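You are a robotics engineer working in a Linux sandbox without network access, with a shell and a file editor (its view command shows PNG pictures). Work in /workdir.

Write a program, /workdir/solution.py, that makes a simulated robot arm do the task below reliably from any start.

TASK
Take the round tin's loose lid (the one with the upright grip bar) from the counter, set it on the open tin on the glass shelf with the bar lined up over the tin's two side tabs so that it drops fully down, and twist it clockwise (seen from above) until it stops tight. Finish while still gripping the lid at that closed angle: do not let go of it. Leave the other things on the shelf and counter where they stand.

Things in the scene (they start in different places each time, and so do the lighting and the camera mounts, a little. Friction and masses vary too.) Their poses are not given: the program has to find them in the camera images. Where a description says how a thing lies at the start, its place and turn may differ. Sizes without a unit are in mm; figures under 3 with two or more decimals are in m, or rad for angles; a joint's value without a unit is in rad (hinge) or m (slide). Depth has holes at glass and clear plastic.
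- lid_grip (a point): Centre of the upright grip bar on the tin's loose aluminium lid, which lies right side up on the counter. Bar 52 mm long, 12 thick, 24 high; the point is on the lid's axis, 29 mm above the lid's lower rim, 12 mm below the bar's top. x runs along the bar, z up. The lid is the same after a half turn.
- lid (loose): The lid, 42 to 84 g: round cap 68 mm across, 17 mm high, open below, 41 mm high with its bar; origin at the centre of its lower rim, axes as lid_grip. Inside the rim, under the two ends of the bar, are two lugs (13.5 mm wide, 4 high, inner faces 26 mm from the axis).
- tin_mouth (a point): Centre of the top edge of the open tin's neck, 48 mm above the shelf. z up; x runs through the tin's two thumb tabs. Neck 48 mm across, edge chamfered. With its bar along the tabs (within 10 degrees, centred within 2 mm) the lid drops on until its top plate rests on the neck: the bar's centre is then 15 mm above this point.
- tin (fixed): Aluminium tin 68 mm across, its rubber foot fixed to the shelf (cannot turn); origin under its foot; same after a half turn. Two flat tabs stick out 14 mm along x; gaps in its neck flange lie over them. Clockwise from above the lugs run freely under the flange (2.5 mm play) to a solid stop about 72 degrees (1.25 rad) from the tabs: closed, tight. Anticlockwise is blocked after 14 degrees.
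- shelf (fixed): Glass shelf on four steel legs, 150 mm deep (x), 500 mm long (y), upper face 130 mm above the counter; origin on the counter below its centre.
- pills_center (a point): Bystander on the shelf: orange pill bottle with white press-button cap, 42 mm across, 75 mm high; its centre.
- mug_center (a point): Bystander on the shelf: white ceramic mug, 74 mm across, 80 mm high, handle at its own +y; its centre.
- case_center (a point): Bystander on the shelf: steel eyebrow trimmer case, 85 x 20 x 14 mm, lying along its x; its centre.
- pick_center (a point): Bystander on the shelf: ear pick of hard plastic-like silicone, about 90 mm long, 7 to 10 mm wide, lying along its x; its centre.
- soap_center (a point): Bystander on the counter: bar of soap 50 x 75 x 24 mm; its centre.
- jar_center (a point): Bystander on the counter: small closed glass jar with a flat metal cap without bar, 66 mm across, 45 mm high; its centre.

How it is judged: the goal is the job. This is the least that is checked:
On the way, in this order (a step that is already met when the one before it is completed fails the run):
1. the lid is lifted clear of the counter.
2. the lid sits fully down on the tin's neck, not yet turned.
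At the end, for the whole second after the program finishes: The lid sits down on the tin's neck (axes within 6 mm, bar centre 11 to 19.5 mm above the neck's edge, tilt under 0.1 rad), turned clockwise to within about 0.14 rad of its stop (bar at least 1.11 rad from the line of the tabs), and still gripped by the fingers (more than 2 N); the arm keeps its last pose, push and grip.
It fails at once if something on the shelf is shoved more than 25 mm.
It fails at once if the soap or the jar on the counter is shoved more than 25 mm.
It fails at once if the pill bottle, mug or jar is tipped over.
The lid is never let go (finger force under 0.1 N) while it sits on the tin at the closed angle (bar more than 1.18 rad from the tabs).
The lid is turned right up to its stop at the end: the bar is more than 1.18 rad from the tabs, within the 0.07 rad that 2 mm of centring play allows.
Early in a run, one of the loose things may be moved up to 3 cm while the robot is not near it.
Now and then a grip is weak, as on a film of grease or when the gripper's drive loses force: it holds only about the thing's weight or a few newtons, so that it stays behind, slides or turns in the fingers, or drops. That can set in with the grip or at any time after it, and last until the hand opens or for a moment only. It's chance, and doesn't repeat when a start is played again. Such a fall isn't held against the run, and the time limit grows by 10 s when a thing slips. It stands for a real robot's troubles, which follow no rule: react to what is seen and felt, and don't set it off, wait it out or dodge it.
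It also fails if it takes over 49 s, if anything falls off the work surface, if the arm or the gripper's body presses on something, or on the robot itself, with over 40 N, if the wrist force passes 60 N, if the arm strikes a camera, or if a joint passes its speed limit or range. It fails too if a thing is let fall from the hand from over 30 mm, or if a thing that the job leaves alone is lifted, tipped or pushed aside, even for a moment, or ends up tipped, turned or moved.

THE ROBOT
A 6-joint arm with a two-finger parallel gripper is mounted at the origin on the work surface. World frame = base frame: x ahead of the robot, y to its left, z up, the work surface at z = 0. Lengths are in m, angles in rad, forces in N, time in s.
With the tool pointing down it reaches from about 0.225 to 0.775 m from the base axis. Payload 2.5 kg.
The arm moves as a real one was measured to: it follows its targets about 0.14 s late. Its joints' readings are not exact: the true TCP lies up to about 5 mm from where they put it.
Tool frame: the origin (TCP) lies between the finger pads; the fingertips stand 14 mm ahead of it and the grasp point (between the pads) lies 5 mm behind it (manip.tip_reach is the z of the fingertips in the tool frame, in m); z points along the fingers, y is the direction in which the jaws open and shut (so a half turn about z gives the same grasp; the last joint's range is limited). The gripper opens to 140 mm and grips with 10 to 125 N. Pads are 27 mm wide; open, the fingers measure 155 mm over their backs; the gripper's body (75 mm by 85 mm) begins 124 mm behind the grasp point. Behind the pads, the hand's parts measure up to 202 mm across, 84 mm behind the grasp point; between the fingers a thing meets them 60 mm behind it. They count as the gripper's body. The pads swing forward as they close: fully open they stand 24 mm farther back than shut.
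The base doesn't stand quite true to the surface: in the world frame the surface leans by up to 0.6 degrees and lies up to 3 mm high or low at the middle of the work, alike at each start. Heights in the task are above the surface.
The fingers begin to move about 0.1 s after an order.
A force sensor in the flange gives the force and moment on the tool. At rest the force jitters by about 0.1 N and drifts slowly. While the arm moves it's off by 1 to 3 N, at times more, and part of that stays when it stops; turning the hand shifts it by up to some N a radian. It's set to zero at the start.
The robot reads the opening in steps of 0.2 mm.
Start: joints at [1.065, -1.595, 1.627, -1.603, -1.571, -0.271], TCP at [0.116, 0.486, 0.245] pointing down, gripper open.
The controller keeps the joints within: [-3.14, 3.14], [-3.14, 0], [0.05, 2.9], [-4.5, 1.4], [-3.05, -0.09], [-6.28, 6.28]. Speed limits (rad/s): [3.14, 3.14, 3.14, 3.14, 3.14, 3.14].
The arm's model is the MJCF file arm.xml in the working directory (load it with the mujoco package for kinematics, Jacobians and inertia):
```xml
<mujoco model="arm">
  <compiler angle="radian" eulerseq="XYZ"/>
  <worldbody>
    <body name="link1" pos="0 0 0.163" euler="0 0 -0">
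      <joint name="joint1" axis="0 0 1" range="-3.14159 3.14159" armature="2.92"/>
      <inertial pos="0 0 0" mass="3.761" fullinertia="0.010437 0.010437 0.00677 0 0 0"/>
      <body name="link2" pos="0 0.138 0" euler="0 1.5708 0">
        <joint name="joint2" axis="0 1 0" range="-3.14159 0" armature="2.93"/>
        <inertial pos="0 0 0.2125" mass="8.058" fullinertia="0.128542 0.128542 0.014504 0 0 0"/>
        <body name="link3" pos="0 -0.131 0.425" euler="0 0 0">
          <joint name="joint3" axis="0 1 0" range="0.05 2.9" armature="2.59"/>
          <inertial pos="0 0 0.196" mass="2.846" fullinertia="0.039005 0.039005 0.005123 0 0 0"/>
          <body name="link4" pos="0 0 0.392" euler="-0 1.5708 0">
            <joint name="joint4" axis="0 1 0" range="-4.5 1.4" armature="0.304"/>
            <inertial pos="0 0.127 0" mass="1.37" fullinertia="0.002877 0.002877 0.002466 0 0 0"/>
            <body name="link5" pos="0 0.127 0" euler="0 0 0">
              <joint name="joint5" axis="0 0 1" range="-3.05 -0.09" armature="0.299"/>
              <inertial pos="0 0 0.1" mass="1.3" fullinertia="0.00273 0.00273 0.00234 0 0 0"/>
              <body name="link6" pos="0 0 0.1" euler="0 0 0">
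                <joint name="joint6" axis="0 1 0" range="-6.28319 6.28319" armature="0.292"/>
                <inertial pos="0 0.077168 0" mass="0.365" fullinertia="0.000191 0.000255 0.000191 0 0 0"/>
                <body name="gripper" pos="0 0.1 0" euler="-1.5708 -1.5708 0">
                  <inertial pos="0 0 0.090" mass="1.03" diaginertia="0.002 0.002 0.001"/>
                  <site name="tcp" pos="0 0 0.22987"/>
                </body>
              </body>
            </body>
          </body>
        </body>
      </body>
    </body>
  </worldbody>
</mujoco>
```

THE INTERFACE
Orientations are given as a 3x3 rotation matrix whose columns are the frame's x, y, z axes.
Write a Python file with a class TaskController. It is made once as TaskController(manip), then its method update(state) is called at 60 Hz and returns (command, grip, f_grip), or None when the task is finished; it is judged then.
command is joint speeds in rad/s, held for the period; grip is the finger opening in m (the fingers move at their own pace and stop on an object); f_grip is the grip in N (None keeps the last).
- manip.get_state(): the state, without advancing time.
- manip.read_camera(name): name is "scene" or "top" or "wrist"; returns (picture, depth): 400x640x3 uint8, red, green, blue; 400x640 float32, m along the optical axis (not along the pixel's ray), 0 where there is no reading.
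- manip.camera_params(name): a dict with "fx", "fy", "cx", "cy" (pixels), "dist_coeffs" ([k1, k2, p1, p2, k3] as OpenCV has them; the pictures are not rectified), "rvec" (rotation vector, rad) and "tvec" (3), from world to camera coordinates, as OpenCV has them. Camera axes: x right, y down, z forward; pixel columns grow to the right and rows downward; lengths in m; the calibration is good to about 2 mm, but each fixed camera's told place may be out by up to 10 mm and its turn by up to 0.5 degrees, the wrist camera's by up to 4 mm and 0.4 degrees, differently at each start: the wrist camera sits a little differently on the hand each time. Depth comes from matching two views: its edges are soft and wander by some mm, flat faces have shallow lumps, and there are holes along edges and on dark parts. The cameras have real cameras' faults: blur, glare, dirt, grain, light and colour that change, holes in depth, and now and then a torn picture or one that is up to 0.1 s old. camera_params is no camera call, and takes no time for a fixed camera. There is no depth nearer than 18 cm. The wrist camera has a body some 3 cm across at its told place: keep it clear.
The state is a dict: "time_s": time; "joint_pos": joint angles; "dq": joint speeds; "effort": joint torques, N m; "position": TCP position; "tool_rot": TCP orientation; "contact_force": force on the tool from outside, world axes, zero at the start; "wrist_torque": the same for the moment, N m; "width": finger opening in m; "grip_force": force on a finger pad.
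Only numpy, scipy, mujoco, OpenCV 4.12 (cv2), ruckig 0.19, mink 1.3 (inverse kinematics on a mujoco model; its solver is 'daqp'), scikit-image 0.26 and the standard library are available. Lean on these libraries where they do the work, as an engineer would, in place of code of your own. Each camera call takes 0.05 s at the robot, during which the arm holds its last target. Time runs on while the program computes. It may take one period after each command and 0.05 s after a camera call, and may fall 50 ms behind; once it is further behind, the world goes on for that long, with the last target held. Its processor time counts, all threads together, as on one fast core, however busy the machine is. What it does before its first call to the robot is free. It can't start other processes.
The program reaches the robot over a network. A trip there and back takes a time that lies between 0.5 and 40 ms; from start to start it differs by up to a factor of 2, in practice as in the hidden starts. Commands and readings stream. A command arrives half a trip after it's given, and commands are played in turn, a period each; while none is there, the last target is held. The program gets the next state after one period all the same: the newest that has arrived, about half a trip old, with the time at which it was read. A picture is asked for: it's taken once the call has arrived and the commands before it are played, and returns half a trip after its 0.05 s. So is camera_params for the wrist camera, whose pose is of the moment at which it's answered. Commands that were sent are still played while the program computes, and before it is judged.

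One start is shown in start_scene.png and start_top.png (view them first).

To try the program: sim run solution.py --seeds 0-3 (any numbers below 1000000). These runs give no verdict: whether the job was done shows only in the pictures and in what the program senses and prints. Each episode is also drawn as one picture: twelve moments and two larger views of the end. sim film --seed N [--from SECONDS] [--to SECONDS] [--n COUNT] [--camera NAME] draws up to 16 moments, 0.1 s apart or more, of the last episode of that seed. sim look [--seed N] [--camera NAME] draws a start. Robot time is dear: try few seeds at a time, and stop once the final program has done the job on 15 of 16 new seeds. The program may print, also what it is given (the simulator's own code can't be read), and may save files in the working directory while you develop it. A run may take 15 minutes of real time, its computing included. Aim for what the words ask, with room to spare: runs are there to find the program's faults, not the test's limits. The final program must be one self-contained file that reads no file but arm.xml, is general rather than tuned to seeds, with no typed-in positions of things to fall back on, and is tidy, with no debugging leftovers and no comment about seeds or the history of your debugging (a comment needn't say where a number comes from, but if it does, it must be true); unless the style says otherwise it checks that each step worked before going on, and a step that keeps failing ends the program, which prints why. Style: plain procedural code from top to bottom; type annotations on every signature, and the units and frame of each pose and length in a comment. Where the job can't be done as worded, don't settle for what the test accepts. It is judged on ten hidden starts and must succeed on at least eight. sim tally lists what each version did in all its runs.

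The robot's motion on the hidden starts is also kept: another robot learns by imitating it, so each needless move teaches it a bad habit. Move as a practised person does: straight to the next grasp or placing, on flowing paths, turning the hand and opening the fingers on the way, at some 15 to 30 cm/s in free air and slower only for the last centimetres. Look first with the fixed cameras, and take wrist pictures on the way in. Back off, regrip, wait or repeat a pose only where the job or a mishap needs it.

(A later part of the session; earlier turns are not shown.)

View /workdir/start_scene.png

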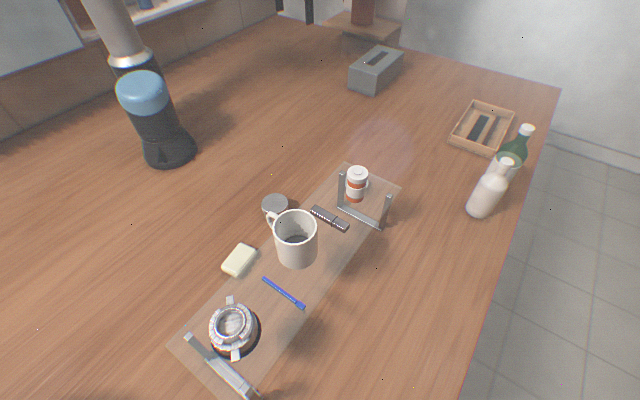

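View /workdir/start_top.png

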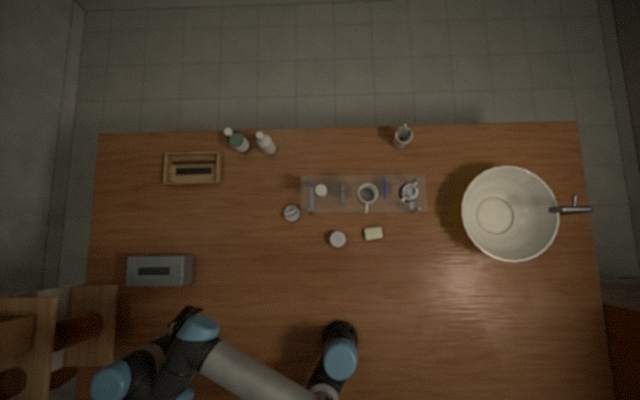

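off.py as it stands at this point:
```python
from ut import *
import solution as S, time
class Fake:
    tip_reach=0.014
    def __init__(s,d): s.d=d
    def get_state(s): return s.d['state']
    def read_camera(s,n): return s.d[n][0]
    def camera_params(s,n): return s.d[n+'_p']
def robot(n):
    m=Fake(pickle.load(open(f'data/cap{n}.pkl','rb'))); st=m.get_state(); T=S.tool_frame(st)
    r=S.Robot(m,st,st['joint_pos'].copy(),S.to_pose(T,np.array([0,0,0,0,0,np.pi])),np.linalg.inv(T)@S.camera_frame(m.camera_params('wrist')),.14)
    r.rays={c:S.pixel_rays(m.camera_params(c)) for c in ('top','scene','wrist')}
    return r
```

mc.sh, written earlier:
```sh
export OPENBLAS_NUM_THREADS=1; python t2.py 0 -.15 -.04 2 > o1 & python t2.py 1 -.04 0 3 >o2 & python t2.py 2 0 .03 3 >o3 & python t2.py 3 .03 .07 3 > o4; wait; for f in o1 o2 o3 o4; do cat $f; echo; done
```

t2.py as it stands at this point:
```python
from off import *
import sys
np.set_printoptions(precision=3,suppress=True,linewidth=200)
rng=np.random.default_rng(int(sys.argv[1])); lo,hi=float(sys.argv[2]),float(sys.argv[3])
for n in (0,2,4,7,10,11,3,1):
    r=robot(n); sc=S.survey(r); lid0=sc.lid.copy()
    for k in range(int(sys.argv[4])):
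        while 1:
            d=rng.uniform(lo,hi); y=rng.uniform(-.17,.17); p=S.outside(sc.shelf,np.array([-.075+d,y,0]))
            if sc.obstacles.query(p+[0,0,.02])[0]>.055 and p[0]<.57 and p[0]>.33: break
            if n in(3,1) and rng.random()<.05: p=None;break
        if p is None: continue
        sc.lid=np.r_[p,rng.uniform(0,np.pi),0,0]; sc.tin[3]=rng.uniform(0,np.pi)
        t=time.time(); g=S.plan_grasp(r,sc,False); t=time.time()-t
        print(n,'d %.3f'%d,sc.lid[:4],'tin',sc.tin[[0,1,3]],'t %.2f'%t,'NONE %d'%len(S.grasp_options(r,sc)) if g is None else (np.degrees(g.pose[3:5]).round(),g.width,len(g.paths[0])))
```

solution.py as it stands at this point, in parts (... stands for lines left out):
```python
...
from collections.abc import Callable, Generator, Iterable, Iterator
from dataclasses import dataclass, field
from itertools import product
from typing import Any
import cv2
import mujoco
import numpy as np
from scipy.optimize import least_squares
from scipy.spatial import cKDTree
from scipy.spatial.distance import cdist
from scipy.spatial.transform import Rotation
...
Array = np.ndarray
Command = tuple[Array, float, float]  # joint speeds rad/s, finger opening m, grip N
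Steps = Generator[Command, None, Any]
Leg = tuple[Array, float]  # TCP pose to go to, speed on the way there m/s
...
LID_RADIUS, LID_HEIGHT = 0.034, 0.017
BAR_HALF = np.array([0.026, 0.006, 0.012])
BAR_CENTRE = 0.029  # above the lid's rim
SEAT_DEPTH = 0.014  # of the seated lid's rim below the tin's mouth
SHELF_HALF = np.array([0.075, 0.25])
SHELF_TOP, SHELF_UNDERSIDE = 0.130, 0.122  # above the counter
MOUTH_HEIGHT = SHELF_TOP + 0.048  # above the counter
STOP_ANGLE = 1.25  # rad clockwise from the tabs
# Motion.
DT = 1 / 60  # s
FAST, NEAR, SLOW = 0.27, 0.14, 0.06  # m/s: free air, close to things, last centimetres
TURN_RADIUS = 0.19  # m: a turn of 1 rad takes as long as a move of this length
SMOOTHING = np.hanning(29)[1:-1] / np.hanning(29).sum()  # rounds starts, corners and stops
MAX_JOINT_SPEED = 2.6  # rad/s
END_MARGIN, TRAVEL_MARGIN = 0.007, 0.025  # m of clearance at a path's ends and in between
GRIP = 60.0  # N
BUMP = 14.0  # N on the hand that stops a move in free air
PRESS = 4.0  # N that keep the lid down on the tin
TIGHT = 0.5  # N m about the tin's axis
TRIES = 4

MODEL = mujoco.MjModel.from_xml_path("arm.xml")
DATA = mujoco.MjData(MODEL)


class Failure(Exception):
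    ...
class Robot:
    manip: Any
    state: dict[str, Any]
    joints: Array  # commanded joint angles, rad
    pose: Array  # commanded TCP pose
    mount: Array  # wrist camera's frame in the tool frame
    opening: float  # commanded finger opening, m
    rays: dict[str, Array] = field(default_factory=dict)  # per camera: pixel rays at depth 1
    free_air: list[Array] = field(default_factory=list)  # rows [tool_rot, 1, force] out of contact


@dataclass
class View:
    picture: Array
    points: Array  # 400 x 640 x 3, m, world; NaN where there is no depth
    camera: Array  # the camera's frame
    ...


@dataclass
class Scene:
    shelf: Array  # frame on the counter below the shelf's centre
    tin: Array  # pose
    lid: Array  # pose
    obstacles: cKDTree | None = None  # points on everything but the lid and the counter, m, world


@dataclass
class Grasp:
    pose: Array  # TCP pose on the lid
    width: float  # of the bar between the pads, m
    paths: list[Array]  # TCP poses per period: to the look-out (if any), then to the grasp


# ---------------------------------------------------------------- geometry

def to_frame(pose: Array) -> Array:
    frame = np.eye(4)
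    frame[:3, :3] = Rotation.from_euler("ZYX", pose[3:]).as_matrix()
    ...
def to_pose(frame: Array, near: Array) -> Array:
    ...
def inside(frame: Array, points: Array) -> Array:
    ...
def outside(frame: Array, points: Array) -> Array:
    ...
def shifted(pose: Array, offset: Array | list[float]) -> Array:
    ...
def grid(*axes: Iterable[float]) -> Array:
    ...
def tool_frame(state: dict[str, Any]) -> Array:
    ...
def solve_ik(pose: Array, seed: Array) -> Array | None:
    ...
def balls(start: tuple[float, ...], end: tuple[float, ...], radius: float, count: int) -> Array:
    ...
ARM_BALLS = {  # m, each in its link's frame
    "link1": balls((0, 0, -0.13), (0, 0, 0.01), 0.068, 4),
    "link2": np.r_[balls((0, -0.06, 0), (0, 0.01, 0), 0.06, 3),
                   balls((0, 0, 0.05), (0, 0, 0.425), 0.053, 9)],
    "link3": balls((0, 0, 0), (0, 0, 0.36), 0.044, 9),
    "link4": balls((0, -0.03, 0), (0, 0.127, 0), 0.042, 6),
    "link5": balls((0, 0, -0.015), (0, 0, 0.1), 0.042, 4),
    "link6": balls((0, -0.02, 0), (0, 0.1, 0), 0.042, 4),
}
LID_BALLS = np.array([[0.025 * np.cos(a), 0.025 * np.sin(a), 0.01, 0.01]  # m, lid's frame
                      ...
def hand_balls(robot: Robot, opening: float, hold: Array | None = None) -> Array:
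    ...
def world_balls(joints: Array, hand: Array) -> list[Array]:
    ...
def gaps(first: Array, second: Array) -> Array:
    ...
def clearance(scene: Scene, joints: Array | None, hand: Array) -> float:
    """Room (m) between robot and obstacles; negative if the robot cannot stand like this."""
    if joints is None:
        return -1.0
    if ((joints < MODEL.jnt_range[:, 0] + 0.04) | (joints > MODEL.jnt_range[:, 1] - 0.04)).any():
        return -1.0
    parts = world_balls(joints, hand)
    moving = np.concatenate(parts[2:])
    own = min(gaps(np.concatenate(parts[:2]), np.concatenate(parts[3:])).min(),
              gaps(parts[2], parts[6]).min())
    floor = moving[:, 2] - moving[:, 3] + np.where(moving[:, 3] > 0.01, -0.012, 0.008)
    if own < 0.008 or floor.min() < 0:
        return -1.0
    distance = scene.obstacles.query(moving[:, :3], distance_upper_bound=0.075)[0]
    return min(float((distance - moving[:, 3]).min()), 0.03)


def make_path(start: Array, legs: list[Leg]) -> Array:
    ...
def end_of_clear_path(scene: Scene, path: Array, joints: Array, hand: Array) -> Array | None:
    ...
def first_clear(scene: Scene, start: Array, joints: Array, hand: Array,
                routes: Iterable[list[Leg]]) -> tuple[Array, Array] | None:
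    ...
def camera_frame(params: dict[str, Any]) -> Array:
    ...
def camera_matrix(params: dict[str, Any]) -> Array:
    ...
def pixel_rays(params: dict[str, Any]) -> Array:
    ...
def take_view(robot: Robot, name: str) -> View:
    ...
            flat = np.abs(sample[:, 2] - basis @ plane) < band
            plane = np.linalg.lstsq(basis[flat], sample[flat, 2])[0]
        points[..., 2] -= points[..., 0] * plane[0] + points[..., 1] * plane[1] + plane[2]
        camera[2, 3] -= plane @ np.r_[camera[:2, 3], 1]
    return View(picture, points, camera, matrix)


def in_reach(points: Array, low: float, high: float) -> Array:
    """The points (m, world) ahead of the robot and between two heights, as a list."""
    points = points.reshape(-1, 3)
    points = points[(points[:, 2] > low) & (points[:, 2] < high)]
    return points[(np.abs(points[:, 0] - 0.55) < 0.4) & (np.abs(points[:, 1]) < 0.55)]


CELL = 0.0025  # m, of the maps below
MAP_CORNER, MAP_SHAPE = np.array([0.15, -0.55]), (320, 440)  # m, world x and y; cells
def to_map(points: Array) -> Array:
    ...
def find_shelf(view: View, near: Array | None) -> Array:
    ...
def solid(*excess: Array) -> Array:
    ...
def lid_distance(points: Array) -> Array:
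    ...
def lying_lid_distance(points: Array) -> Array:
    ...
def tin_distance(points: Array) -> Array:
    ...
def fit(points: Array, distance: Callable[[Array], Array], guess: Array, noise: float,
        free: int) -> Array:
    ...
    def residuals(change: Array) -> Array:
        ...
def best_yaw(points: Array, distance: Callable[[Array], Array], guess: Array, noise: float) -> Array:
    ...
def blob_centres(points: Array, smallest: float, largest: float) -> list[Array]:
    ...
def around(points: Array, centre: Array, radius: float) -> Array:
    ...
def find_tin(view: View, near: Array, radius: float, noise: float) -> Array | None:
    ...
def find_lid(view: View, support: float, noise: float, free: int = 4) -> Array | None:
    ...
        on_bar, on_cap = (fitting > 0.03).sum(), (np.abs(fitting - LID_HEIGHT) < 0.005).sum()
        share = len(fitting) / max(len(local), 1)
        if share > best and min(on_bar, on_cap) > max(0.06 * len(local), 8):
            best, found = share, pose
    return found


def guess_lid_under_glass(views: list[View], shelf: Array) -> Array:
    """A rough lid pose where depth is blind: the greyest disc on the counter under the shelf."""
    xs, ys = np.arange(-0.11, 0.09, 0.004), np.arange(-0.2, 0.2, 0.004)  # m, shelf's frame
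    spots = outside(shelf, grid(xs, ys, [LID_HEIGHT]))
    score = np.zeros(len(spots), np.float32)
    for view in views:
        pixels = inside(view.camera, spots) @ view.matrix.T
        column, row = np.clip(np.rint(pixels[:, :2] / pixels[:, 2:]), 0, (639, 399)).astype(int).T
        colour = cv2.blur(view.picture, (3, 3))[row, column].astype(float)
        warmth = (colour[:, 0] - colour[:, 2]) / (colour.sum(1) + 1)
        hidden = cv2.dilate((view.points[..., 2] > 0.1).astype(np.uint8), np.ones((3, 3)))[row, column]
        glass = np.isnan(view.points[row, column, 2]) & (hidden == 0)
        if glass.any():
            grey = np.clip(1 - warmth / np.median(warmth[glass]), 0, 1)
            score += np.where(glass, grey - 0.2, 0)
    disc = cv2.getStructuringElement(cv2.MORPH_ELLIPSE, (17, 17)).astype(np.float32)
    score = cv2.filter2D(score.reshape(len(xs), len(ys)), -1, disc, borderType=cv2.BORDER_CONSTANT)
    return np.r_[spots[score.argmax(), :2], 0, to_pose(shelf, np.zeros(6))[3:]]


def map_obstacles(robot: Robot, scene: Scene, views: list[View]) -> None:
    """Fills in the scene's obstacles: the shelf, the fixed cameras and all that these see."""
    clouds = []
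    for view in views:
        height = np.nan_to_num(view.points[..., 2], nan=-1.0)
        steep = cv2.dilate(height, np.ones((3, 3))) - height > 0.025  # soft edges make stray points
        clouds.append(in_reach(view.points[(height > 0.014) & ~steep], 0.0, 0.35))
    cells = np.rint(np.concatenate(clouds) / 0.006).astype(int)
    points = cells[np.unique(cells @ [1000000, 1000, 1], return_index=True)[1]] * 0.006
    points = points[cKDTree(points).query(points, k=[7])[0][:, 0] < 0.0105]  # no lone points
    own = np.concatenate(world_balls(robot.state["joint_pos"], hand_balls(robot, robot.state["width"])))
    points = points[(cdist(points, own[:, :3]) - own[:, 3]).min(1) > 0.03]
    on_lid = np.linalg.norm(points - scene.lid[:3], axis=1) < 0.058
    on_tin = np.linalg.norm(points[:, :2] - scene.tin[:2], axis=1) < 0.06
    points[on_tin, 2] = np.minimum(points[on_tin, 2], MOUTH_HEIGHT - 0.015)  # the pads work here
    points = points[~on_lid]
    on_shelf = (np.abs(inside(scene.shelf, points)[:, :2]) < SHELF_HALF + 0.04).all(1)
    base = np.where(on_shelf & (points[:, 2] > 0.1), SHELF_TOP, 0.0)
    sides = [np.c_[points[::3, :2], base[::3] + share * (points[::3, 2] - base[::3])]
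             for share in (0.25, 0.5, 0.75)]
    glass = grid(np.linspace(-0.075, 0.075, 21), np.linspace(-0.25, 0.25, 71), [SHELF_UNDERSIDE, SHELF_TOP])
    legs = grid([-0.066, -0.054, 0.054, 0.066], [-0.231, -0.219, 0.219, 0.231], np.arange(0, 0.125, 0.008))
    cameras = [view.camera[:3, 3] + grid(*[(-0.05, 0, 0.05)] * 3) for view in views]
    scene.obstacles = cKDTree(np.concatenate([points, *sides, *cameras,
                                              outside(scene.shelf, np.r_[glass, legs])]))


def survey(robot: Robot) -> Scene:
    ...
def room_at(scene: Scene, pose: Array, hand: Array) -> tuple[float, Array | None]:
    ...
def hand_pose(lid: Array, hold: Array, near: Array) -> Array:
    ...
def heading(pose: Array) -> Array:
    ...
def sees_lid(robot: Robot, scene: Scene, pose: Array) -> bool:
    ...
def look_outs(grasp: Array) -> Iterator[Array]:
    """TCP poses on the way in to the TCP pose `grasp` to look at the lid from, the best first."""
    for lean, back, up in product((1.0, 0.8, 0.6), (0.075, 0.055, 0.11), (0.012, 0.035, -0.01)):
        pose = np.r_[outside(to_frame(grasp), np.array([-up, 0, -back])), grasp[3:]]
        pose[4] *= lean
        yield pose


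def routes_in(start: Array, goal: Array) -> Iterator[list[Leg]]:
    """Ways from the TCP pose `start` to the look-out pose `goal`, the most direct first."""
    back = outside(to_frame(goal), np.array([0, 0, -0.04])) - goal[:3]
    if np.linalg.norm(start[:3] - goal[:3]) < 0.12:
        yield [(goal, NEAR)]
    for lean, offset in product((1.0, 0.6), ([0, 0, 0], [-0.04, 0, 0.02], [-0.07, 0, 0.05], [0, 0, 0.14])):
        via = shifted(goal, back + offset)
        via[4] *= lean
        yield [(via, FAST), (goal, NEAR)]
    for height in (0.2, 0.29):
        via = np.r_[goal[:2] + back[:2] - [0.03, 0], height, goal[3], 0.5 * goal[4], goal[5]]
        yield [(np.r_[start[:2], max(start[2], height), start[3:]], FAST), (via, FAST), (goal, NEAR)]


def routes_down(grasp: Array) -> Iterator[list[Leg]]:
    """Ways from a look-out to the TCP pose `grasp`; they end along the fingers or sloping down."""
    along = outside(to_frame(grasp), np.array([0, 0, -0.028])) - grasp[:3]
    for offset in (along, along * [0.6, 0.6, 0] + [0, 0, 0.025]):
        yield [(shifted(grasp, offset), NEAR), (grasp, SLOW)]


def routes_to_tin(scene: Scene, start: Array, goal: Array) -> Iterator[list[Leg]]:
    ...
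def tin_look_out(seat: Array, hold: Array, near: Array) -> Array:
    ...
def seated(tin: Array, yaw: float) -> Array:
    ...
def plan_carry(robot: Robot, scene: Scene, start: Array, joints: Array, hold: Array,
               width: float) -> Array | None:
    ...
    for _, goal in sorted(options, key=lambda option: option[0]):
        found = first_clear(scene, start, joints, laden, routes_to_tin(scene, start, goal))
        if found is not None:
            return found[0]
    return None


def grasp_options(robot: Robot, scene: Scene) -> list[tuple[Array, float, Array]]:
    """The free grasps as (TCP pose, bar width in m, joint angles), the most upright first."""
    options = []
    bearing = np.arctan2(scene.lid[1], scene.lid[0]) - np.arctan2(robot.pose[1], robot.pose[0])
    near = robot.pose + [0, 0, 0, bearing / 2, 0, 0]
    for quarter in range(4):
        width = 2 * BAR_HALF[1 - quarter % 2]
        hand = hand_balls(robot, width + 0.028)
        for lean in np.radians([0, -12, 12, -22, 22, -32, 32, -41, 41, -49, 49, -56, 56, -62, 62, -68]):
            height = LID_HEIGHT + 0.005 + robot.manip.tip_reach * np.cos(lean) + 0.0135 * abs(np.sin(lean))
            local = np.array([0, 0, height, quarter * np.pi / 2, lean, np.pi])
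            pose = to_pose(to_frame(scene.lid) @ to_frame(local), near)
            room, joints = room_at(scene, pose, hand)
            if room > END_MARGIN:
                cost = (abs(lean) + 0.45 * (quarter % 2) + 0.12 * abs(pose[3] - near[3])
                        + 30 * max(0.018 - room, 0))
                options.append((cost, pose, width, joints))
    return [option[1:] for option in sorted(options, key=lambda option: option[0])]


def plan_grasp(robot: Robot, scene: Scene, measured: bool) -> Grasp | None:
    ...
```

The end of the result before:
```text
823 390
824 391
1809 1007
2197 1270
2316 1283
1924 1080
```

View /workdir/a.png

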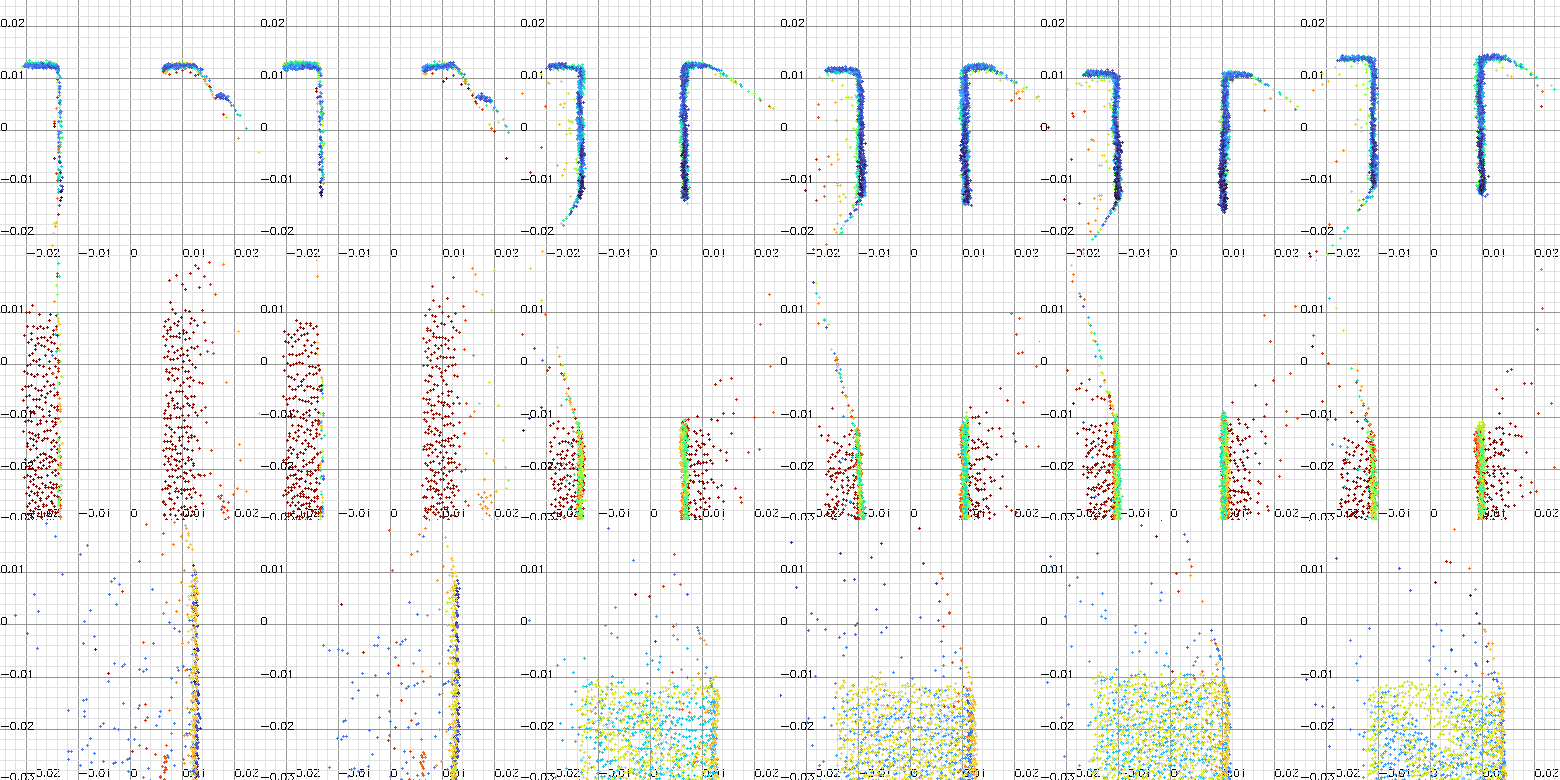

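```bash
cd /workdir; python - <<'E'
s=open('solution.py').read()
s=s.replace('''    paths: list[Array]  # TCP poses per period: to the look-out (if any), then to the grasp
''','''    way_in: Array | None  # TCP poses per period to a look-out, if the lid must be looked at first
    way_down: Array  # the same from there to the grasp
    way_out: Array | None  # the same for sliding the lid out from under the shelf, if need be
''').replace("width: float  # of the bar between","width: float  # of the lid between")
s=s.replace("    obstacles: cKDTree | None = None  # points on everything but the lid and the counter, m, world\n","    obstacles: cKDTree | None = None  # points on everything but the lid and the counter, m, world\n    caution: float = 0.0  # m of extra clearance, raised after a bump\n")
s=s.replace("moving[:, 3] > 0.01, -0.012, 0.008)","moving[:, 3] > 0.015, -0.012, 0.008)")
s=s.replace("return min(float((distance - moving[:, 3]).min()), 0.03)","return min(float((distance - moving[:, 3]).min()) - scene.caution, 0.03)")
s=s.replace("""    cameras = [view""","""    rails = grid(np.linspace(-0.066, 0.066, 19), [-0.231, -0.219, 0.219, 0.231], [0.003])
    cameras = [view""").replace("np.r_[glass, legs]","np.r_[glass, legs, rails]")
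s=s.replace("GRIP = 60.0  # N\n","GRIP, PINCH = 60.0, 25.0  # N on the bar, N on the cap's sides\nJAW_ROOM = 0.028  # m that the fingers open wider than what they are to grip\n")
s=s.replace('''def in_reach(''','''def calibrate_mount(robot: Robot) -> None:
    """Corrects the wrist camera's place by where it sees the inner faces of the wide open pads."""
    points = inside(tool_frame(robot.state), take_view(robot, "wrist").points.reshape(-1, 3))
    points = inside(tool_frame(robot.state), take_view(robot, "wrist").points.reshape(-1, 3))
    tip = robot.manip.tip_reach - 0.024
    errors = []
    for side in (-1, 1):
        pad = points - [0, side * robot.state["width"] / 2, tip]
        pad = pad[(np.abs(pad - [0, 0, -0.008]) < [0.02, 0.008, 0.016]).all(1)]
        if len(pad) < 200:
            return
        face = pad[np.abs(pad[:, 1] - np.median(pad[:, 1])) < 0.001]
        errors.append([np.percentile(face[:, 0], [4, 96]).mean(), np.median(face[:, 1]),
                       np.percentile(face[:, 2], 99)])
    robot.mount[:3, 3] -= np.clip(np.mean(errors, 0), -0.005, 0.005)


def in_reach(''').replace('''    points = inside(tool_frame(robot.state), take_view(robot, "wrist").points.reshape(-1, 3))
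'''*2,'''    view = take_view(robot, "wrist")
    points = inside(tool_frame(robot.state), view.points.reshape(-1, 3))
''')
s=s.replace('''def guess_lid_under_glass(''','''def find_hold(robot: Robot, view: View, hold: Array, width: float) -> Array | None:
    """The held lid's frame in the tool frame, starting from `hold`; None if it is not there."""
    points = inside(tool_frame(robot.state), view.points[140:330, 220:460].reshape(-1, 3))
    points = points[np.linalg.norm(points - outside(hold, np.array([0, 0, 0.015])), axis=1) < 0.058]
    finger = np.abs(np.abs(points[:, 1]) - width / 2 - 0.006) < 0.009
    points = points[~(finger & (np.abs(points[:, 0]) < 0.017) & (points[:, 2] < 0.017))]
    if len(points) < 300:
        return None
    pose = fit(points, lid_distance, to_pose(hold, np.zeros(6)), 0.003, 6)
    pose = fit(points, lid_distance, pose, 0.0007, 6)
    share = np.mean(np.abs(lid_distance(inside(to_frame(pose), points))) < 0.0015)
    return to_frame(pose) if share > 0.6 else None


def guess_lid_under_glass(''')
a=s.index('def routes_in(');b=s.index('def routes_down(')
s=s[:a]+'''def routes_in(scene: Scene, start: Array, goal: Array) -> Iterator[list[Leg]]:
    """Ways from the TCP pose `start` to the look-out pose `goal`, the most direct first."""
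    back = outside(to_frame(goal), np.array([0, 0, -0.04])) - goal[:3]
    if start[2] < scene.lid[2] + 0.06:  # the fingers are down by the lid
        for offset in ([0, 0, 0.04], outside(to_frame(start), np.array([0, 0, -0.05])) - start[:3]):
            yield [(shifted(start, offset), NEAR), (goal, FAST)]
            yield [(shifted(start, offset), NEAR), (shifted(goal, back - [0.04, 0, 0]), FAST), (goal, NEAR)]
        return
    if np.linalg.norm(start[:3] - goal[:3]) < 0.12:
        yield [(goal, FAST)]
    for lean, offset in product((1.0, 0.6), ([0, 0, 0], [-0.04, 0, 0.02], [-0.07, 0, 0.05], [0, 0, 0.14])):
        via = shifted(goal, back + offset)
        via[4] *= lean
        yield [(via, FAST), (goal, NEAR)]
    for height in (0.2, 0.29):
        via = np.r_[goal[:2] + back[:2] - [0.03, 0], height, goal[3], 0.4 * goal[4], goal[5]]
        yield [(via, FAST), (goal, NEAR)]
        over = np.r_[via[:2], max(start[2], height), via[3:]]
        yield [(np.r_[start[:2], over[2], start[3:]], FAST), (over, FAST), (via, FAST), (goal, NEAR)]


def routes_out(scene: Scene, start: Array) -> Iterator[list[Leg]]:
    """Ways to slide the lid out from under the shelf from the TCP pose `start`, swinging the hand aside."""
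    ahead, along = scene.shelf[:3, 0], scene.shelf[:3, 1]
    depth = inside(scene.shelf, start[:3])[0] + SHELF_HALF[0]
    lifted = shifted(start, [0, 0, 0.002])
    for gap, swing, aside in product((0.07, 0.045, 0.02), (0, 0.4, -0.4, 0.8, -0.8), (0, 0.04, -0.04)):
        if depth + gap > 0.02:
            goal = lifted + np.r_[aside * along - (depth + gap) * ahead, swing, 0, 0]
            yield [(lifted, SLOW), (goal, NEAR)]


'''+s[b:]
a=s.index('def grasp_options(')
s=s[:a]+'''def grasp_options(robot: Robot, scene: Scene, by_bar: bool) -> list[tuple[Array, float, Array]]:
    """The free grasps as (TCP pose, width in m, joint angles), the best first.

    The bar is taken by its sides or its ends. The round cap can be pinched from any direction."""
    bearing = np.arctan2(scene.lid[1], scene.lid[0]) - np.arctan2(robot.pose[1], robot.pose[0])
    near = robot.pose + [0, 0, 0, bearing / 2, 0, 0]
    if by_bar:  # (yaw in the lid's frame, width, height of the pads' lowest corner, penalty)
        ways = [(quarter * np.pi / 2, 2 * BAR_HALF[1 - quarter % 2],
                 LID_HEIGHT + 0.004 - 0.002 * (quarter % 2), 0.45 * (quarter % 2)) for quarter in range(4)]
        leans = [0, -12, 12, -22, 22, -32, 32, -41, 41]
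    else:
        facing = to_pose(scene.shelf, np.zeros(6))[3] - scene.lid[3]
        ways = [(facing + turn + flip, 2 * LID_RADIUS, 0.002, 0.0)
                for turn in np.radians(np.arange(-48, 49, 12)) for flip in (0, np.pi)]
        leans = [-32, 32, -40, 40, -46, 46, -52, 52, -57, 57, -62, 62, -67]
    options = []
    for yaw, width, corner, penalty in ways:
        hand = hand_balls(robot, width + JAW_ROOM)
        for lean in np.radians(leans):
            height = corner + robot.manip.tip_reach * np.cos(lean) + 0.0135 * abs(np.sin(lean))
            past = 0.0 if by_bar else -0.007 * np.sign(lean)  # open pads stand back
            local = np.array([past * np.cos(yaw), past * np.sin(yaw), height, yaw, lean, np.pi])
            pose = to_pose(to_frame(scene.lid) @ to_frame(local), near)
            room, joints = room_at(scene, pose, hand)
            if room > END_MARGIN:
                cost = abs(lean) + penalty + 0.12 * abs(pose[3] - near[3]) + 30 * max(0.018 - room, 0)
                options.append((cost, pose, width, joints))
    return [option[1:] for option in sorted(options, key=lambda option: option[0])]


def plan_approach(robot: Robot, scene: Scene, grasp: Array, hand: Array,
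                  measured: bool) -> tuple[Array | None, Array] | None:
    """Paths to a look-out and on to the TCP pose `grasp`; a `measured` lid needs no look-out."""
    if measured:
        down = first_clear(scene, robot.pose, robot.joints, hand, routes_down(grasp))
        return down and (None, down[0])
    for look in look_outs(grasp):
        if sees_lid(robot, scene, look):
            room, joints = room_at(scene, look, hand)
            down = room > END_MARGIN and first_clear(scene, look, joints, hand, routes_down(grasp))
            if down:
                way = first_clear(scene, robot.pose, robot.joints, hand, routes_in(scene, robot.pose, look))
                return way and (way[0], down[0])
    return None


def plan_grasp(robot: Robot, scene: Scene, measured: bool) -> Grasp:
    """A grasp on the bar that leads on to the tin or, failing that, a pinch that slides the lid out.

    If the wrist camera has just `measured` the lid, the hand goes straight down where it can."""
    for by_bar in (True, False):
        options = grasp_options(robot, scene, by_bar)
        for direct, (pose, width, joints) in product((True, False)[not measured:], options):
            approach = plan_approach(robot, scene, pose, hand_balls(robot, width + JAW_ROOM), direct)
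            if approach is None:
                continue
            hold = np.linalg.inv(to_frame(pose)) @ to_frame(scene.lid)
            if by_bar:
                if plan_carry(robot, scene, pose, joints, hold, width) is not None:
                    return Grasp(pose, width, *approach, None)
            else:
                hand = hand_balls(robot, width + JAW_ROOM, hold)
                out = first_clear(scene, pose, joints, hand, routes_out(scene, pose))
                if out is not None:
                    return Grasp(pose, width, *approach, out[0])
    raise Failure("there is no free way to grasp the lid")
'''
open('solution.py','w').write(s)
E
python - <<'E'
from off import *
E=[]
for n in range(12):
    r=robot(n); m=r.mount[:3,3].copy(); S.calibrate_mount(r); E.append((r.mount[:3,3]-m)*1e3)
print(np.round(E,1),np.mean(E,0))
E
python - <<'E'
s=open('t2.py').read()
s=s[:s.index("        t=time.time()")]+'''        r=robot(n) if k else r; out=''; l0=sc.lid[:4].copy()
        for it in range(3):
            t=time.time()
            try: g=S.plan_grasp(r,sc,False)
            except S.Failure: out+=' NONE %d %d t%.2f'%(len(S.grasp_options(r,sc,True)),len(S.grasp_options(r,sc,False)),time.time()-t); break
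            out+=' | %s w%.3f t%.2f'%(np.degrees(g.pose[3:5]).round(),g.width,time.time()-t)
            if g.way_out is None: break
            e=g.way_out[-1]; sc.lid=S.to_pose(S.to_frame(e)@np.linalg.inv(S.to_frame(g.pose))@S.to_frame(sc.lid),sc.lid); r.pose=e; r.joints=S.room_at(sc,e,S.hand_balls(r,.09))[1]
            out+=' -> d%.3f sw%.1f'%(S.inside(sc.shelf,sc.lid[:3])[0]+.075,e[3]-g.pose[3])
        print(n,'d %.3f'%d,l0,out)
'''
open('t2.py','w').write(s)
E
bash mc.sh | tail -n +17
```

```text
[[ 0.5 -0.5  1.9]
 [-0.   3.3  1.2]
 [ 1.3 -0.1 -0.4]
 [-1.4  0.5  2.1]
 [-2.6  0.6 -2. ]
 [-4.3 -0.4 -1.9]
 [-1.4 -0.5  3.2]
 [-1.1  1.6  2.1]
 [-0.7  1.8  1.6]
 [-2.  -1.1  1.7]
 [ 0.5  3.3 -0.7]
 [ 1.4 -0.9 -1. ]] [-0.82648842  0.64310107  0.65509394]

0 d -0.020 [0.47  0.214 0.    0.453]  | [ 26. -32.] w0.012 t0.07
0 d -0.018 [ 0.452 -0.1    0.     2.367]  | [-44. -41.] w0.012 t0.16
0 d -0.027 [0.459 0.159 0.    0.953]  | [ 55. -41.] w0.012 t0.08
2 d -0.035 [ 0.435 -0.155  0.     0.639]  | [ 37. -22.] w0.012 t0.10
2 d -0.010 [ 0.457 -0.198  0.     1.524]  | [ -3. -22.] w0.052 t0.11
2 d -0.018 [ 0.449 -0.198  0.     0.505]  | [ 29. -32.] w0.012 t0.10
4 d -0.019 [ 0.446 -0.023  0.     1.959]  | [ 22. -32.] w0.052 t0.09
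4 d -0.038 [0.435 0.118 0.    1.443]  | [ -7. -12.] w0.052 t0.09
4 d -0.016 [0.452 0.026 0.    2.639]  | [-29. -32.] w0.012 t0.45
7 d -0.006 [0.49  0.241 0.    2.754]  | [-22. -32.] w0.012 t0.12
7 d -0.029 [ 0.459 -0.049  0.     2.029]  | [ 26. -22.] w0.052 t0.09
7 d -0.008 [0.489 0.276 0.    0.473]  | [ 27. -41.] w0.012 t0.10
10 d -0.004 [ 0.488 -0.111  0.     1.852]  | [ 16. -32.] w0.052 t0.12
10 d -0.013 [0.488 0.058 0.    2.598]  | [-31. -32.] w0.012 t0.11
10 d -0.025 [ 0.466 -0.146  0.     2.172]  | [-56. -41.] w0.012 t0.11
11 d -0.024 [ 0.44  -0.045  0.     0.825]  | [ 47. -41.] w0.012 t0.11
11 d -0.018 [0.449 0.019 0.    3.129]  | [ -1. -12.] w0.012 t0.11
11 d -0.030 [ 0.435 -0.022  0.     0.81 ]  | [ 46. -41.] w0.012 t0.08
3 d -0.012 [ 0.524 -0.16   0.     1.182]  | [-22. -32.] w0.052 t0.10
3 d -0.013 [ 0.522 -0.048  0.     1.843]  | [ 16. -22.] w0.052 t0.10
3 d -0.011 [ 0.524 -0.079  0.     1.409]  | [ -9. -22.] w0.052 t0.08
1 d -0.010 [0.565 0.082 0.    2.883]  | [-15. -32.] w0.012 t0.10
1 d -0.020 [ 0.564 -0.095  0.     1.535]  | [ -2. -12.] w0.052 t0.11
1 d -0.035 [0.542 0.05  0.    2.466]  | [-39. -22.] w0.012 t0.10

0 d 0.024 [ 0.496 -0.08   0.     1.885]  | [-16. -46.] w0.068 t0.35 -> d-0.074 sw-0.8 | [-118.    0.] w0.012 t0.09
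0 d 0.006 [ 0.477 -0.092  0.     0.864]  | [-28. -40.] w0.068 t0.32 -> d-0.075 sw-0.4 | [27.  0.] w0.012 t0.09
0 d 0.017 [ 0.49  -0.06   0.     1.359]  | [-12. -41.] w0.052 t0.10
2 d 0.012 [ 0.478 -0.23   0.     1.087]  | [ -3. -32.] w0.068 t0.54 -> d-0.077 sw0.0 | [62.  0.] w0.012 t0.08
2 d 0.003 [ 0.468 -0.258  0.     0.634]  | [ -3. -32.] w0.068 t0.29 -> d-0.077 sw0.0 | [36.  0.] w0.012 t0.10
2 d 0.019 [ 0.489 -0.156  0.     1.623]  | [  3. -41.] w0.052 t0.11
4 d 0.026 [0.497 0.084 0.    2.803]  | [ -3. -40.] w0.068 t0.26 -> d-0.077 sw0.0 | [161.  -0.] w0.012 t0.16
4 d 0.025 [0.497 0.104 0.    2.176]  | [ -3. -40.] w0.068 t0.29 -> d-0.076 sw-0.4 | [-78.   0.] w0.012 t0.09
4 d 0.016 [0.483 0.009 0.    0.316]  | [ 18. -41.] w0.012 t0.09
7 d 0.021 [0.513 0.103 0.    2.82 ]  NONE 2 8 t1.28
7 d 0.012 [0.508 0.279 0.    1.86 ]  | [ 17. -41.] w0.052 t0.07
7 d 0.001 [0.496 0.231 0.    0.312]  | [ 18. -32.] w0.012 t0.09
10 d 0.015 [ 0.511 -0.045  0.     1.583]  | [  1. -41.] w0.052 t0.07
10 d 0.023 [ 0.518 -0.061  0.     1.939]  | [ -3. -40.] w0.068 t0.24 -> d-0.076 sw0.4 | [-46.   0.] w0.012 t0.07
10 d 0.029 [ 0.518 -0.179  0.     2.165]  | [ -3. -40.] w0.068 t0.38 -> d-0.026 sw0.4 | [-33. -22.] w0.012 t0.06
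11 d 0.001 [0.47  0.052 0.    2.913]  | [-13. -32.] w0.012 t0.08
11 d 0.000 [0.469 0.052 0.    0.031]  | [  2. -32.] w0.012 t0.05
11 d 0.003 [ 0.468 -0.029  0.     3.085]  | [ -3. -32.] w0.012 t0.06
3 d 0.010 [ 0.546 -0.186  0.     1.224]  | [-24. -40.] w0.068 t0.71 -> d-0.027 sw0.4 | [  3. -12.] w0.052 t0.07
3 d 0.006 [ 0.541 -0.053  0.     0.95 ]  | [  1. -32.] w0.068 t0.30 -> d-0.077 sw-0.0 | [54.  0.] w0.012 t0.08
3 d 0.009 [0.542 0.106 0.    3.022]  | [ -7. -32.] w0.012 t0.06

0 d 0.033 [ 0.508 -0.032  0.     2.517]  NONE 0 36 t6.12
0 d 0.049 [ 0.522 -0.059  0.     2.308]  | [ -4. -52.] w0.068 t0.38 -> d-0.050 sw-0.8 | [-52. -40.] w0.068 t0.65 -> d-0.075 sw0.0 | [-94.   0.] w0.012 t0.10
0 d 0.046 [0.526 0.062 0.    1.353]  | [ -3. -46.] w0.068 t0.47 -> d-0.050 sw0.8 | [123.  22.] w0.012 t0.08
2 d 0.060 [0.539 0.028 0.    0.893]  NONE 0 6 t1.06
2 d 0.058 [ 0.525 -0.197  0.     0.005]  | [ -3. -52.] w0.068 t0.37 -> d-0.077 sw0.0 | [ 0. -0.] w0.012 t0.08
2 d 0.042 [ 0.51  -0.189  0.     2.801]  | [ -3. -46.] w0.068 t0.35 -> d-0.077 sw0.0 | [-19.   0.] w0.012 t0.09
4 d 0.049 [0.526 0.197 0.    0.095]  | [ -3. -46.] w0.068 t0.55 -> d-0.025 sw-0.8 | [-39. -32.] w0.068 t1.28 -> d-0.074 sw-0.4 | [-63.   0.] w0.012 t0.08
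4 d 0.045 [ 0.51  -0.035  0.     2.075]  | [-15. -52.] w0.068 t0.26 -> d-0.076 sw-0.4 NONE 25 56 t2.12
4 d 0.038 [0.513 0.149 0.    0.937]  | [ -3. -46.] w0.068 t0.36 -> d-0.025 sw0.8 | [ 10. -12.] w0.052 t0.07
7 d 0.059 [0.549 0.021 0.    2.607]  NONE 0 15 t1.67
7 d 0.057 [0.553 0.226 0.    1.346]  | [ -2. -52.] w0.068 t0.36 -> d-0.076 sw0.4 | [-80. -12.] w0.012 t0.16
7 d 0.065 [ 0.554 -0.019  0.     2.67 ]  NONE 0 4 t1.17
10 d 0.049 [ 0.537 -0.207  0.     2.194]  NONE 0 15 t3.17
10 d 0.065 [ 0.555 -0.164  0.     1.765]  | [ -3. -52.] w0.068 t0.66 -> d-0.025 sw0.8 | [-33. -22.] w0.012 t0.07
10 d 0.055 [ 0.543 -0.191  0.     0.566]  | [ -3. -52.] w0.068 t0.50 -> d-0.025 sw0.8 | [ 33. -32.] w0.068 t0.31 -> d-0.076 sw0.0 | [78.  0.] w0.012 t0.10
11 d 0.060 [0.534 0.141 0.    2.894]  NONE 0 26 t6.78
11 d 0.064 [0.531 0.006 0.    3.03 ]  | [ -3. -57.] w0.068 t0.48 -> d-0.075 sw-0.8 | [-52.   0.] w0.012 t0.10
11 d 0.054 [0.535 0.278 0.    2.473]  NONE 0 1 t0.74
3 d 0.032 [ 0.568 -0.077  0.     0.267]  | [  0. -40.] w0.068 t0.38 -> d-0.077 sw-0.0 | [15.  0.] w0.012 t0.09
3 d 0.030 [ 0.566 -0.087  0.     2.416]  | [  1. -40.] w0.068 t0.37 -> d-0.077 sw-0.0 | [-42.   0.] w0.012 t0.10
```

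```bash
cd /workdir; python - <<'E'
s=open('solution.py').read()
s=s.replace('''    rays: dict[str, Array] = field(default_factory=dict)  # per camera: pixel rays at depth 1
    free_air: list[Array] = field(default_factory=list)  # rows [tool_rot, 1, force] out of contact
''','''    grip: float = GRIP  # commanded, N
    rays: dict[str, Array] = field(default_factory=dict)  # per camera: pixel rays at depth 1
    # The force sensor's offset, N: one part that turns with the tool, then one in world axes.
    offset: Array = field(default_factory=lambda: np.zeros(6))
    offset_covariance: Array = field(default_factory=lambda: 25 * np.eye(6))
''')
s+='''

# ---------------------------------------------------------------- moving and feeling

def report(robot: Robot, message: str) -> None:
    print(f"{robot.state['time_s']:5.1f} s: {message}")


def contact_force(robot: Robot) -> Array:
    """The force on the hand less the sensor's offset, N, world axes."""
    return robot.state["contact_force"] - robot.state["tool_rot"] @ robot.offset[:3] - robot.offset[3:]


def learn_offset(robot: Robot) -> None:
    """One Kalman filter step on the force sensor's offset, for when the hand touches nothing."""
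    model = np.c_[robot.state["tool_rot"], np.eye(3)]
    covariance = robot.offset_covariance + np.diag([0, 0, 0, 1, 1, 1]) * 0.03 ** 2
    gain = covariance @ model.T @ np.linalg.inv(model @ covariance @ model.T + np.eye(3))
    robot.offset = robot.offset + gain @ contact_force(robot)
    robot.offset_covariance = covariance - gain @ model @ covariance


def command(robot: Robot, pose: Array) -> Command:
    """The command that takes the TCP to a pose in one period."""
    joints = solve_ik(pose, robot.joints)
    if joints is None:
        raise Failure("a pose on the way is out of reach")
    speed = (joints - robot.joints) / DT
    speed *= min(1.0, 1.1 * MAX_JOINT_SPEED / max(np.abs(speed).max(), 1e-9))
    robot.joints, robot.pose = robot.joints + speed * DT, pose
    return speed, robot.opening, robot.grip


def pause(robot: Robot, duration: float) -> Steps:
    for _ in range(round(duration / DT)):
        yield command(robot, robot.pose)


def holds(robot: Robot, width: float) -> bool:
    """Whether the fingers are closed on something about `width` m wide."""
    return -0.004 < robot.state["width"] - width < 0.006


def follow(robot: Robot, path: Array, held: float | None = None) -> Steps:
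    """Plays a path of TCP poses. Returns "done", "bumped", or "lost" if the `held` width (m) goes."""
    ticks = np.arange(len(path))
    for tick in ticks:
        yield command(robot, path[tick])
        if np.linalg.norm(contact_force(robot)) > BUMP:
            outcome, rest = "bumped", tick - 14 * (1 - np.linspace(1, 0, 13)[1:] ** 2)
        elif held is not None and robot.state["width"] < held - 0.006:
            outcome, rest = "lost", tick + 9 * (1 - np.linspace(1, 0, 19)[1:] ** 2)
        else:
            learn_offset(robot)
            continue
        for pose in np.stack([np.interp(rest, ticks, column) for column in path.T], 1):
            yield command(robot, pose)
        return outcome
    return "done"


def close_fingers(robot: Robot, width: float, grip: float) -> Steps:
    """Closes the fingers. Returns whether they now hold something `width` m wide firmly."""
    robot.opening, robot.grip = 0.0, grip
    firm = 0
    for _ in range(round(1.0 / DT)):
        yield command(robot, robot.pose)
        firm = firm + 1 if holds(robot, width) and robot.state["grip_force"] > 0.5 * grip else 0
        if firm == 4:
            return True
    return False


def open_fingers(robot: Robot, width: float) -> Steps:
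    """Lets go of something `width` m wide."""
    robot.opening = width + JAW_ROOM
    for _ in range(round(0.8 / DT)):
        yield command(robot, robot.pose)
        if robot.state["width"] > width + JAW_ROOM / 2:
            return


def give_way(robot: Robot, lid: Array, sink: float) -> None:
    """Shifts the commanded lid pose with sideways forces, and down at up to `sink` m/s to press."""
    force = contact_force(robot)
    sideways = force[:2] * max(1 - 2.0 / max(np.linalg.norm(force[:2]), 1e-9), 0)
    lid[:2] += np.clip(GIVE * sideways, -0.01, 0.01) * DT
    lid[2] += np.clip(GIVE * (force[2] - PRESS), -sink, 0.015) * DT


def lid_now(robot: Robot, hold: Array, near: Array) -> Array:
    """The held lid's pose by the joints' readings."""
    return to_pose(tool_frame(robot.state) @ hold, near)


# ---------------------------------------------------------------- the job

def look_for_lid(robot: Robot, scene: Scene, view: View) -> bool:
    """Updates the lid's pose from a wrist view. Returns whether it was there."""
    for support in (0.0, SHELF_TOP, MOUTH_HEIGHT - SEAT_DEPTH / 2):
        lid = find_lid(view, support, 0.001, 6)
        if lid is not None:
            scene.lid = lid
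            return True
    return False


def pick_lid(robot: Robot, scene: Scene) -> Steps:
    """Grips the lid by its bar. Returns the grasp."""
    measured = False
    for _ in range(3 * TRIES):
        grasp = plan_grasp(robot, scene, measured)
        robot.opening = grasp.width + JAW_ROOM
        if (yield from follow(robot, grasp.way_down if grasp.way_in is None else grasp.way_in)) != "done":
            report(robot, "bumped into something on the way to the lid")
            scene.caution += 0.004
            measured = False
            continue
        if grasp.way_in is not None:
            measured = look_for_lid(robot, scene, take_view(robot, "wrist"))
            if not measured:
                raise Failure("lid not seen")
            continue
        measured = False
        if not (yield from close_fingers(robot, grasp.width, GRIP if grasp.way_out is None else PINCH)):
            report(robot, "the grip on the lid is not firm; taking it again")
        elif grasp.way_out is None:
            return grasp
        else:
            report(robot, "sliding the lid out from under the shelf")
            hold = np.linalg.inv(to_frame(robot.pose)) @ to_frame(scene.lid)
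            yield from follow(robot, grasp.way_out, grasp.width)
            scene.lid = np.r_[to_pose(to_frame(robot.pose) @ hold, scene.lid)[:4], 0, 0]
        yield from open_fingers(robot, grasp.width)
    raise Failure("the lid could not be gripped")


def seat_lid(robot: Robot, scene: Scene, hold: Array) -> Steps:
    """Lowers the lid from the look-out on to the tin. Returns its commanded pose."""
    lid = seated(scene.tin, lid_now(robot, hold, robot.pose)[3])
    bottom = lid[2]
    lid[2] += SEAT_DEPTH + 0.003
    over = hand_pose(lid, hold, robot.pose)
    yield from follow(robot, make_path(robot.pose, [(shifted(over, [0, 0, 0.016]), NEAR), (over, SLOW)]))
    while contact_force(robot)[2] < PRESS and lid[2] > bottom - 0.006:
        lid[2] -= 0.008 * DT
        give_way(robot, lid, 0.0)
        yield command(robot, hand_pose(lid, hold, robot.pose))
    report(robot, f"touch {lid_now(robot, hold, lid)[2] - bottom}")
    for _ in range(60):
        give_way(robot, lid, 0.005)
        yield command(robot, hand_pose(lid, hold, robot.pose))
    return lid


def twist_lid(robot: Robot, scene: Scene, hold: Array, lid: Array) -> Steps:
    start, zero = lid[3], robot.state["wrist_torque"][2]
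    while start - lid[3] < 1.45 and robot.state["wrist_torque"][2] - zero < 0.8:
        lid[3] -= (0.8 if start - lid[3] < 1.0 else 0.15) * DT
        give_way(robot, lid, 0.005)
        yield command(robot, hand_pose(lid, hold, robot.pose))
    report(robot, f"stop {start - lid_now(robot, hold, lid)[3]}")
    yield from pause(robot, 0.6)


def do_job(robot: Robot) -> Steps:
    calibrate_mount(robot)
    scene = survey(robot)
    grasp = yield from pick_lid(robot, scene)
    hold = np.linalg.inv(to_frame(robot.pose)) @ to_frame(scene.lid)
    yield from follow(robot, plan_carry(robot, scene, robot.pose, robot.joints, hold, grasp.width), grasp.width)
    yield from pause(robot, 0.1)
    view = take_view(robot, "wrist")
    hold = find_hold(robot, view, hold, grasp.width)
    scene.tin = find_tin(view, scene.tin, 0.02, 0.0008)
    lid = yield from seat_lid(robot, scene, hold)
    yield from twist_lid(robot, scene, hold, lid)


class TaskController:
    def __init__(self, manip: Any) -> None:
        state = manip.get_state()
        params = {name: manip.camera_params(name) for name in ("wrist", "top", "scene")}
        tool = tool_frame(state)
        self.robot = Robot(manip, state, np.array(state["joint_pos"]),
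                           to_pose(tool, np.array([0, 0, 0, 0, 0, np.pi])),
                           np.linalg.inv(tool) @ camera_frame(params["wrist"]), state["width"],
                           rays={name: pixel_rays(values) for name, values in params.items()})
        self.steps = do_job(self.robot)

    def update(self, state: dict[str, Any]) -> Command | None:
        self.robot.state = state
        try:
            return next(self.steps, None)
        except Failure as reason:
            report(self.robot, f"giving up: {reason}")
            return None
'''
s=s.replace("TIGHT = 0.5","GIVE = 0.0003  # m/s per N by which the hand yields on the tin\nTIGHT = 0.5")
open('solution.py','w').write(s)
E
cat > wrap.py <<'E'

# ---- development wrapper
import pickle, time, os, traceback
_LOG={'ticks':[],'views':[]}
def _spy(name,show):
    f=globals()[name]
    def g(*a,**k):
        t=time.process_time(); r=f(*a,**k); m=show(r,a)
        if m: print('   [%.2f] %s %s (%.0f ms)'%(_R[0].state['time_s'],name,m,1e3*(time.process_time()-t)))
        return r
    globals()[name]=g
_R=[None]
_f=lambda p: 'None' if p is None else str(np.r_[p[:3]*1e3,np.degrees(p[3:])].round(1).tolist())
def _v(r,a):
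    _LOG['views'].append((a[1],dict(a[0].state),r,a[0].mount.copy()))
_spy('take_view',_v)
_spy('survey',lambda r,a:'lid %s tin %s d=%.0f'%(_f(r.lid),_f(r.tin),1e3*(inside(r.shelf,r.lid[:3])[0]+.075)))
_spy('find_lid',lambda r,a:a[2]<.0014 and r is not None and _f(r))
_spy('find_tin',lambda r,a:a[3]<.0014 and _f(r))
_spy('find_hold',lambda r,a:'None' if r is None else 'rel '+_f(to_pose(np.linalg.inv(a[2])@r,np.zeros(6))))
_spy('plan_grasp',lambda r,a:'%s w=%.3f look=%s'%(_f(r.pose),r.width,r.way_in is not None))
_T=TaskController
class TaskController(_T):
    def __init__(s,m):
        super().__init__(m); _R[0]=s.robot
    def update(s,st):
        try: c=super().update(st)
        except Exception: traceback.print_exc(file=__import__('sys').stdout); c=None
        _LOG['ticks'].append((dict(st),s.robot.pose.copy(),contact_force(s.robot)))
        if c is None:
            for v in _LOG['views']: v[2].points=v[2].points.astype(np.float32)
            _LOG['views']=[(n,t,v.picture,v.points,v.camera,m) for n,t,v,m in _LOG['views']]
            pickle.dump(_LOG,open('data/last.pkl','wb'))
        return c
E
cat > go.sh <<'E'
cat solution.py wrap.py > dev.py
for s in "$@"; do sim run dev.py --seeds $s | grep -v '^1 run'; mv data/last.pkl data/run$s.pkl; done
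E
cat > tr.py <<'E'
import pickle,sys,numpy as np
from scipy.spatial.transform import Rotation as R
np.set_printoptions(suppress=True,linewidth=200)
L=pickle.load(open(f'data/run{sys.argv[1]}.pkl','rb'))['ticks']
L=[l for l in L if float(sys.argv[2])<=l[0]['time_s']<=float(sys.argv[3])]
for s,p,f in L[::int(sys.argv[4])]:
    y=R.from_matrix(s['tool_rot']).as_euler('ZYX')[0]; y=p[3]+(y-p[3]+np.pi)%(2*np.pi)-np.pi
    print('%.2f'%s['time_s'],'cmd',(p[:3]*1e3).round(1),'%.3f'%p[3],'act',(s['position']*1e3).round(1),'%.3f'%y,'F',f.round(1),'T',s['wrist_torque'].round(2),'w%.1f g%.1f'%(s['width']*1e3,s['grip_force']))
E
bash go.sh 1
```

```text
seed 1: ran (9.7 s, 0.82 s of it while the program computed)
  peaks (forces smoothed over 0.04 s; joint_speed as a share of its limit): {'wrist_N': 4.22, 'joint_speed': 0.28}
  printed:
       [0.12] survey lid [474.7, -236.4, -0.2, 120.5, 0.0, 0.0] tin [661.7, -120.7, 177.5, 167.4, 0.0, 0.0] d=-116 (833 ms)
       [0.12] plan_grasp [474.7, -236.4, 34.8, -59.5, 0.0, 180.0] w=0.012 look=True (84 ms)
       [4.53] find_lid [495.5, -249.2, -2.2, 127.4, -0.3, 0.6] (204 ms)
       [4.53] plan_grasp [495.9, -249.1, 32.8, -52.6, 0.3, 179.4] w=0.012 look=False (80 ms)
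       [8.34] find_hold rel [0.5, 0.2, 0.5, -1.3, 0.3, -0.1] (31 ms)
       [8.34] find_tin None (4 ms)
    Traceback (most recent call last):
      File "/workdir/dev.py", line 989, in update
        try: c=super().update(st)
               ~~~~~~~~~~~~~~^^^^
      File "/workdir/dev.py", line 959, in update
        return next(self.steps, None)
      File "/workdir/dev.py", line 941, in do_job
        lid = yield from seat_lid(robot, scene, hold)
              ^^^^^^^^^^^^^^^^^^^^^^^^^^^^^^^^^^^^^^^
      File "/workdir/dev.py", line 905, in seat_lid
        lid = seated(scene.tin, lid_now(robot, hold, robot.pose)[3])
      File "/workdir/dev.py", line 674, in seated
        turn = (tin[3] - yaw + np.pi / 2) % np.pi - np.pi / 2
                ~~~^^^
    TypeError: 'NoneType' object is not subscriptable
seed 1 drawn, picture: /workdir/pics/film_14_1.png
```

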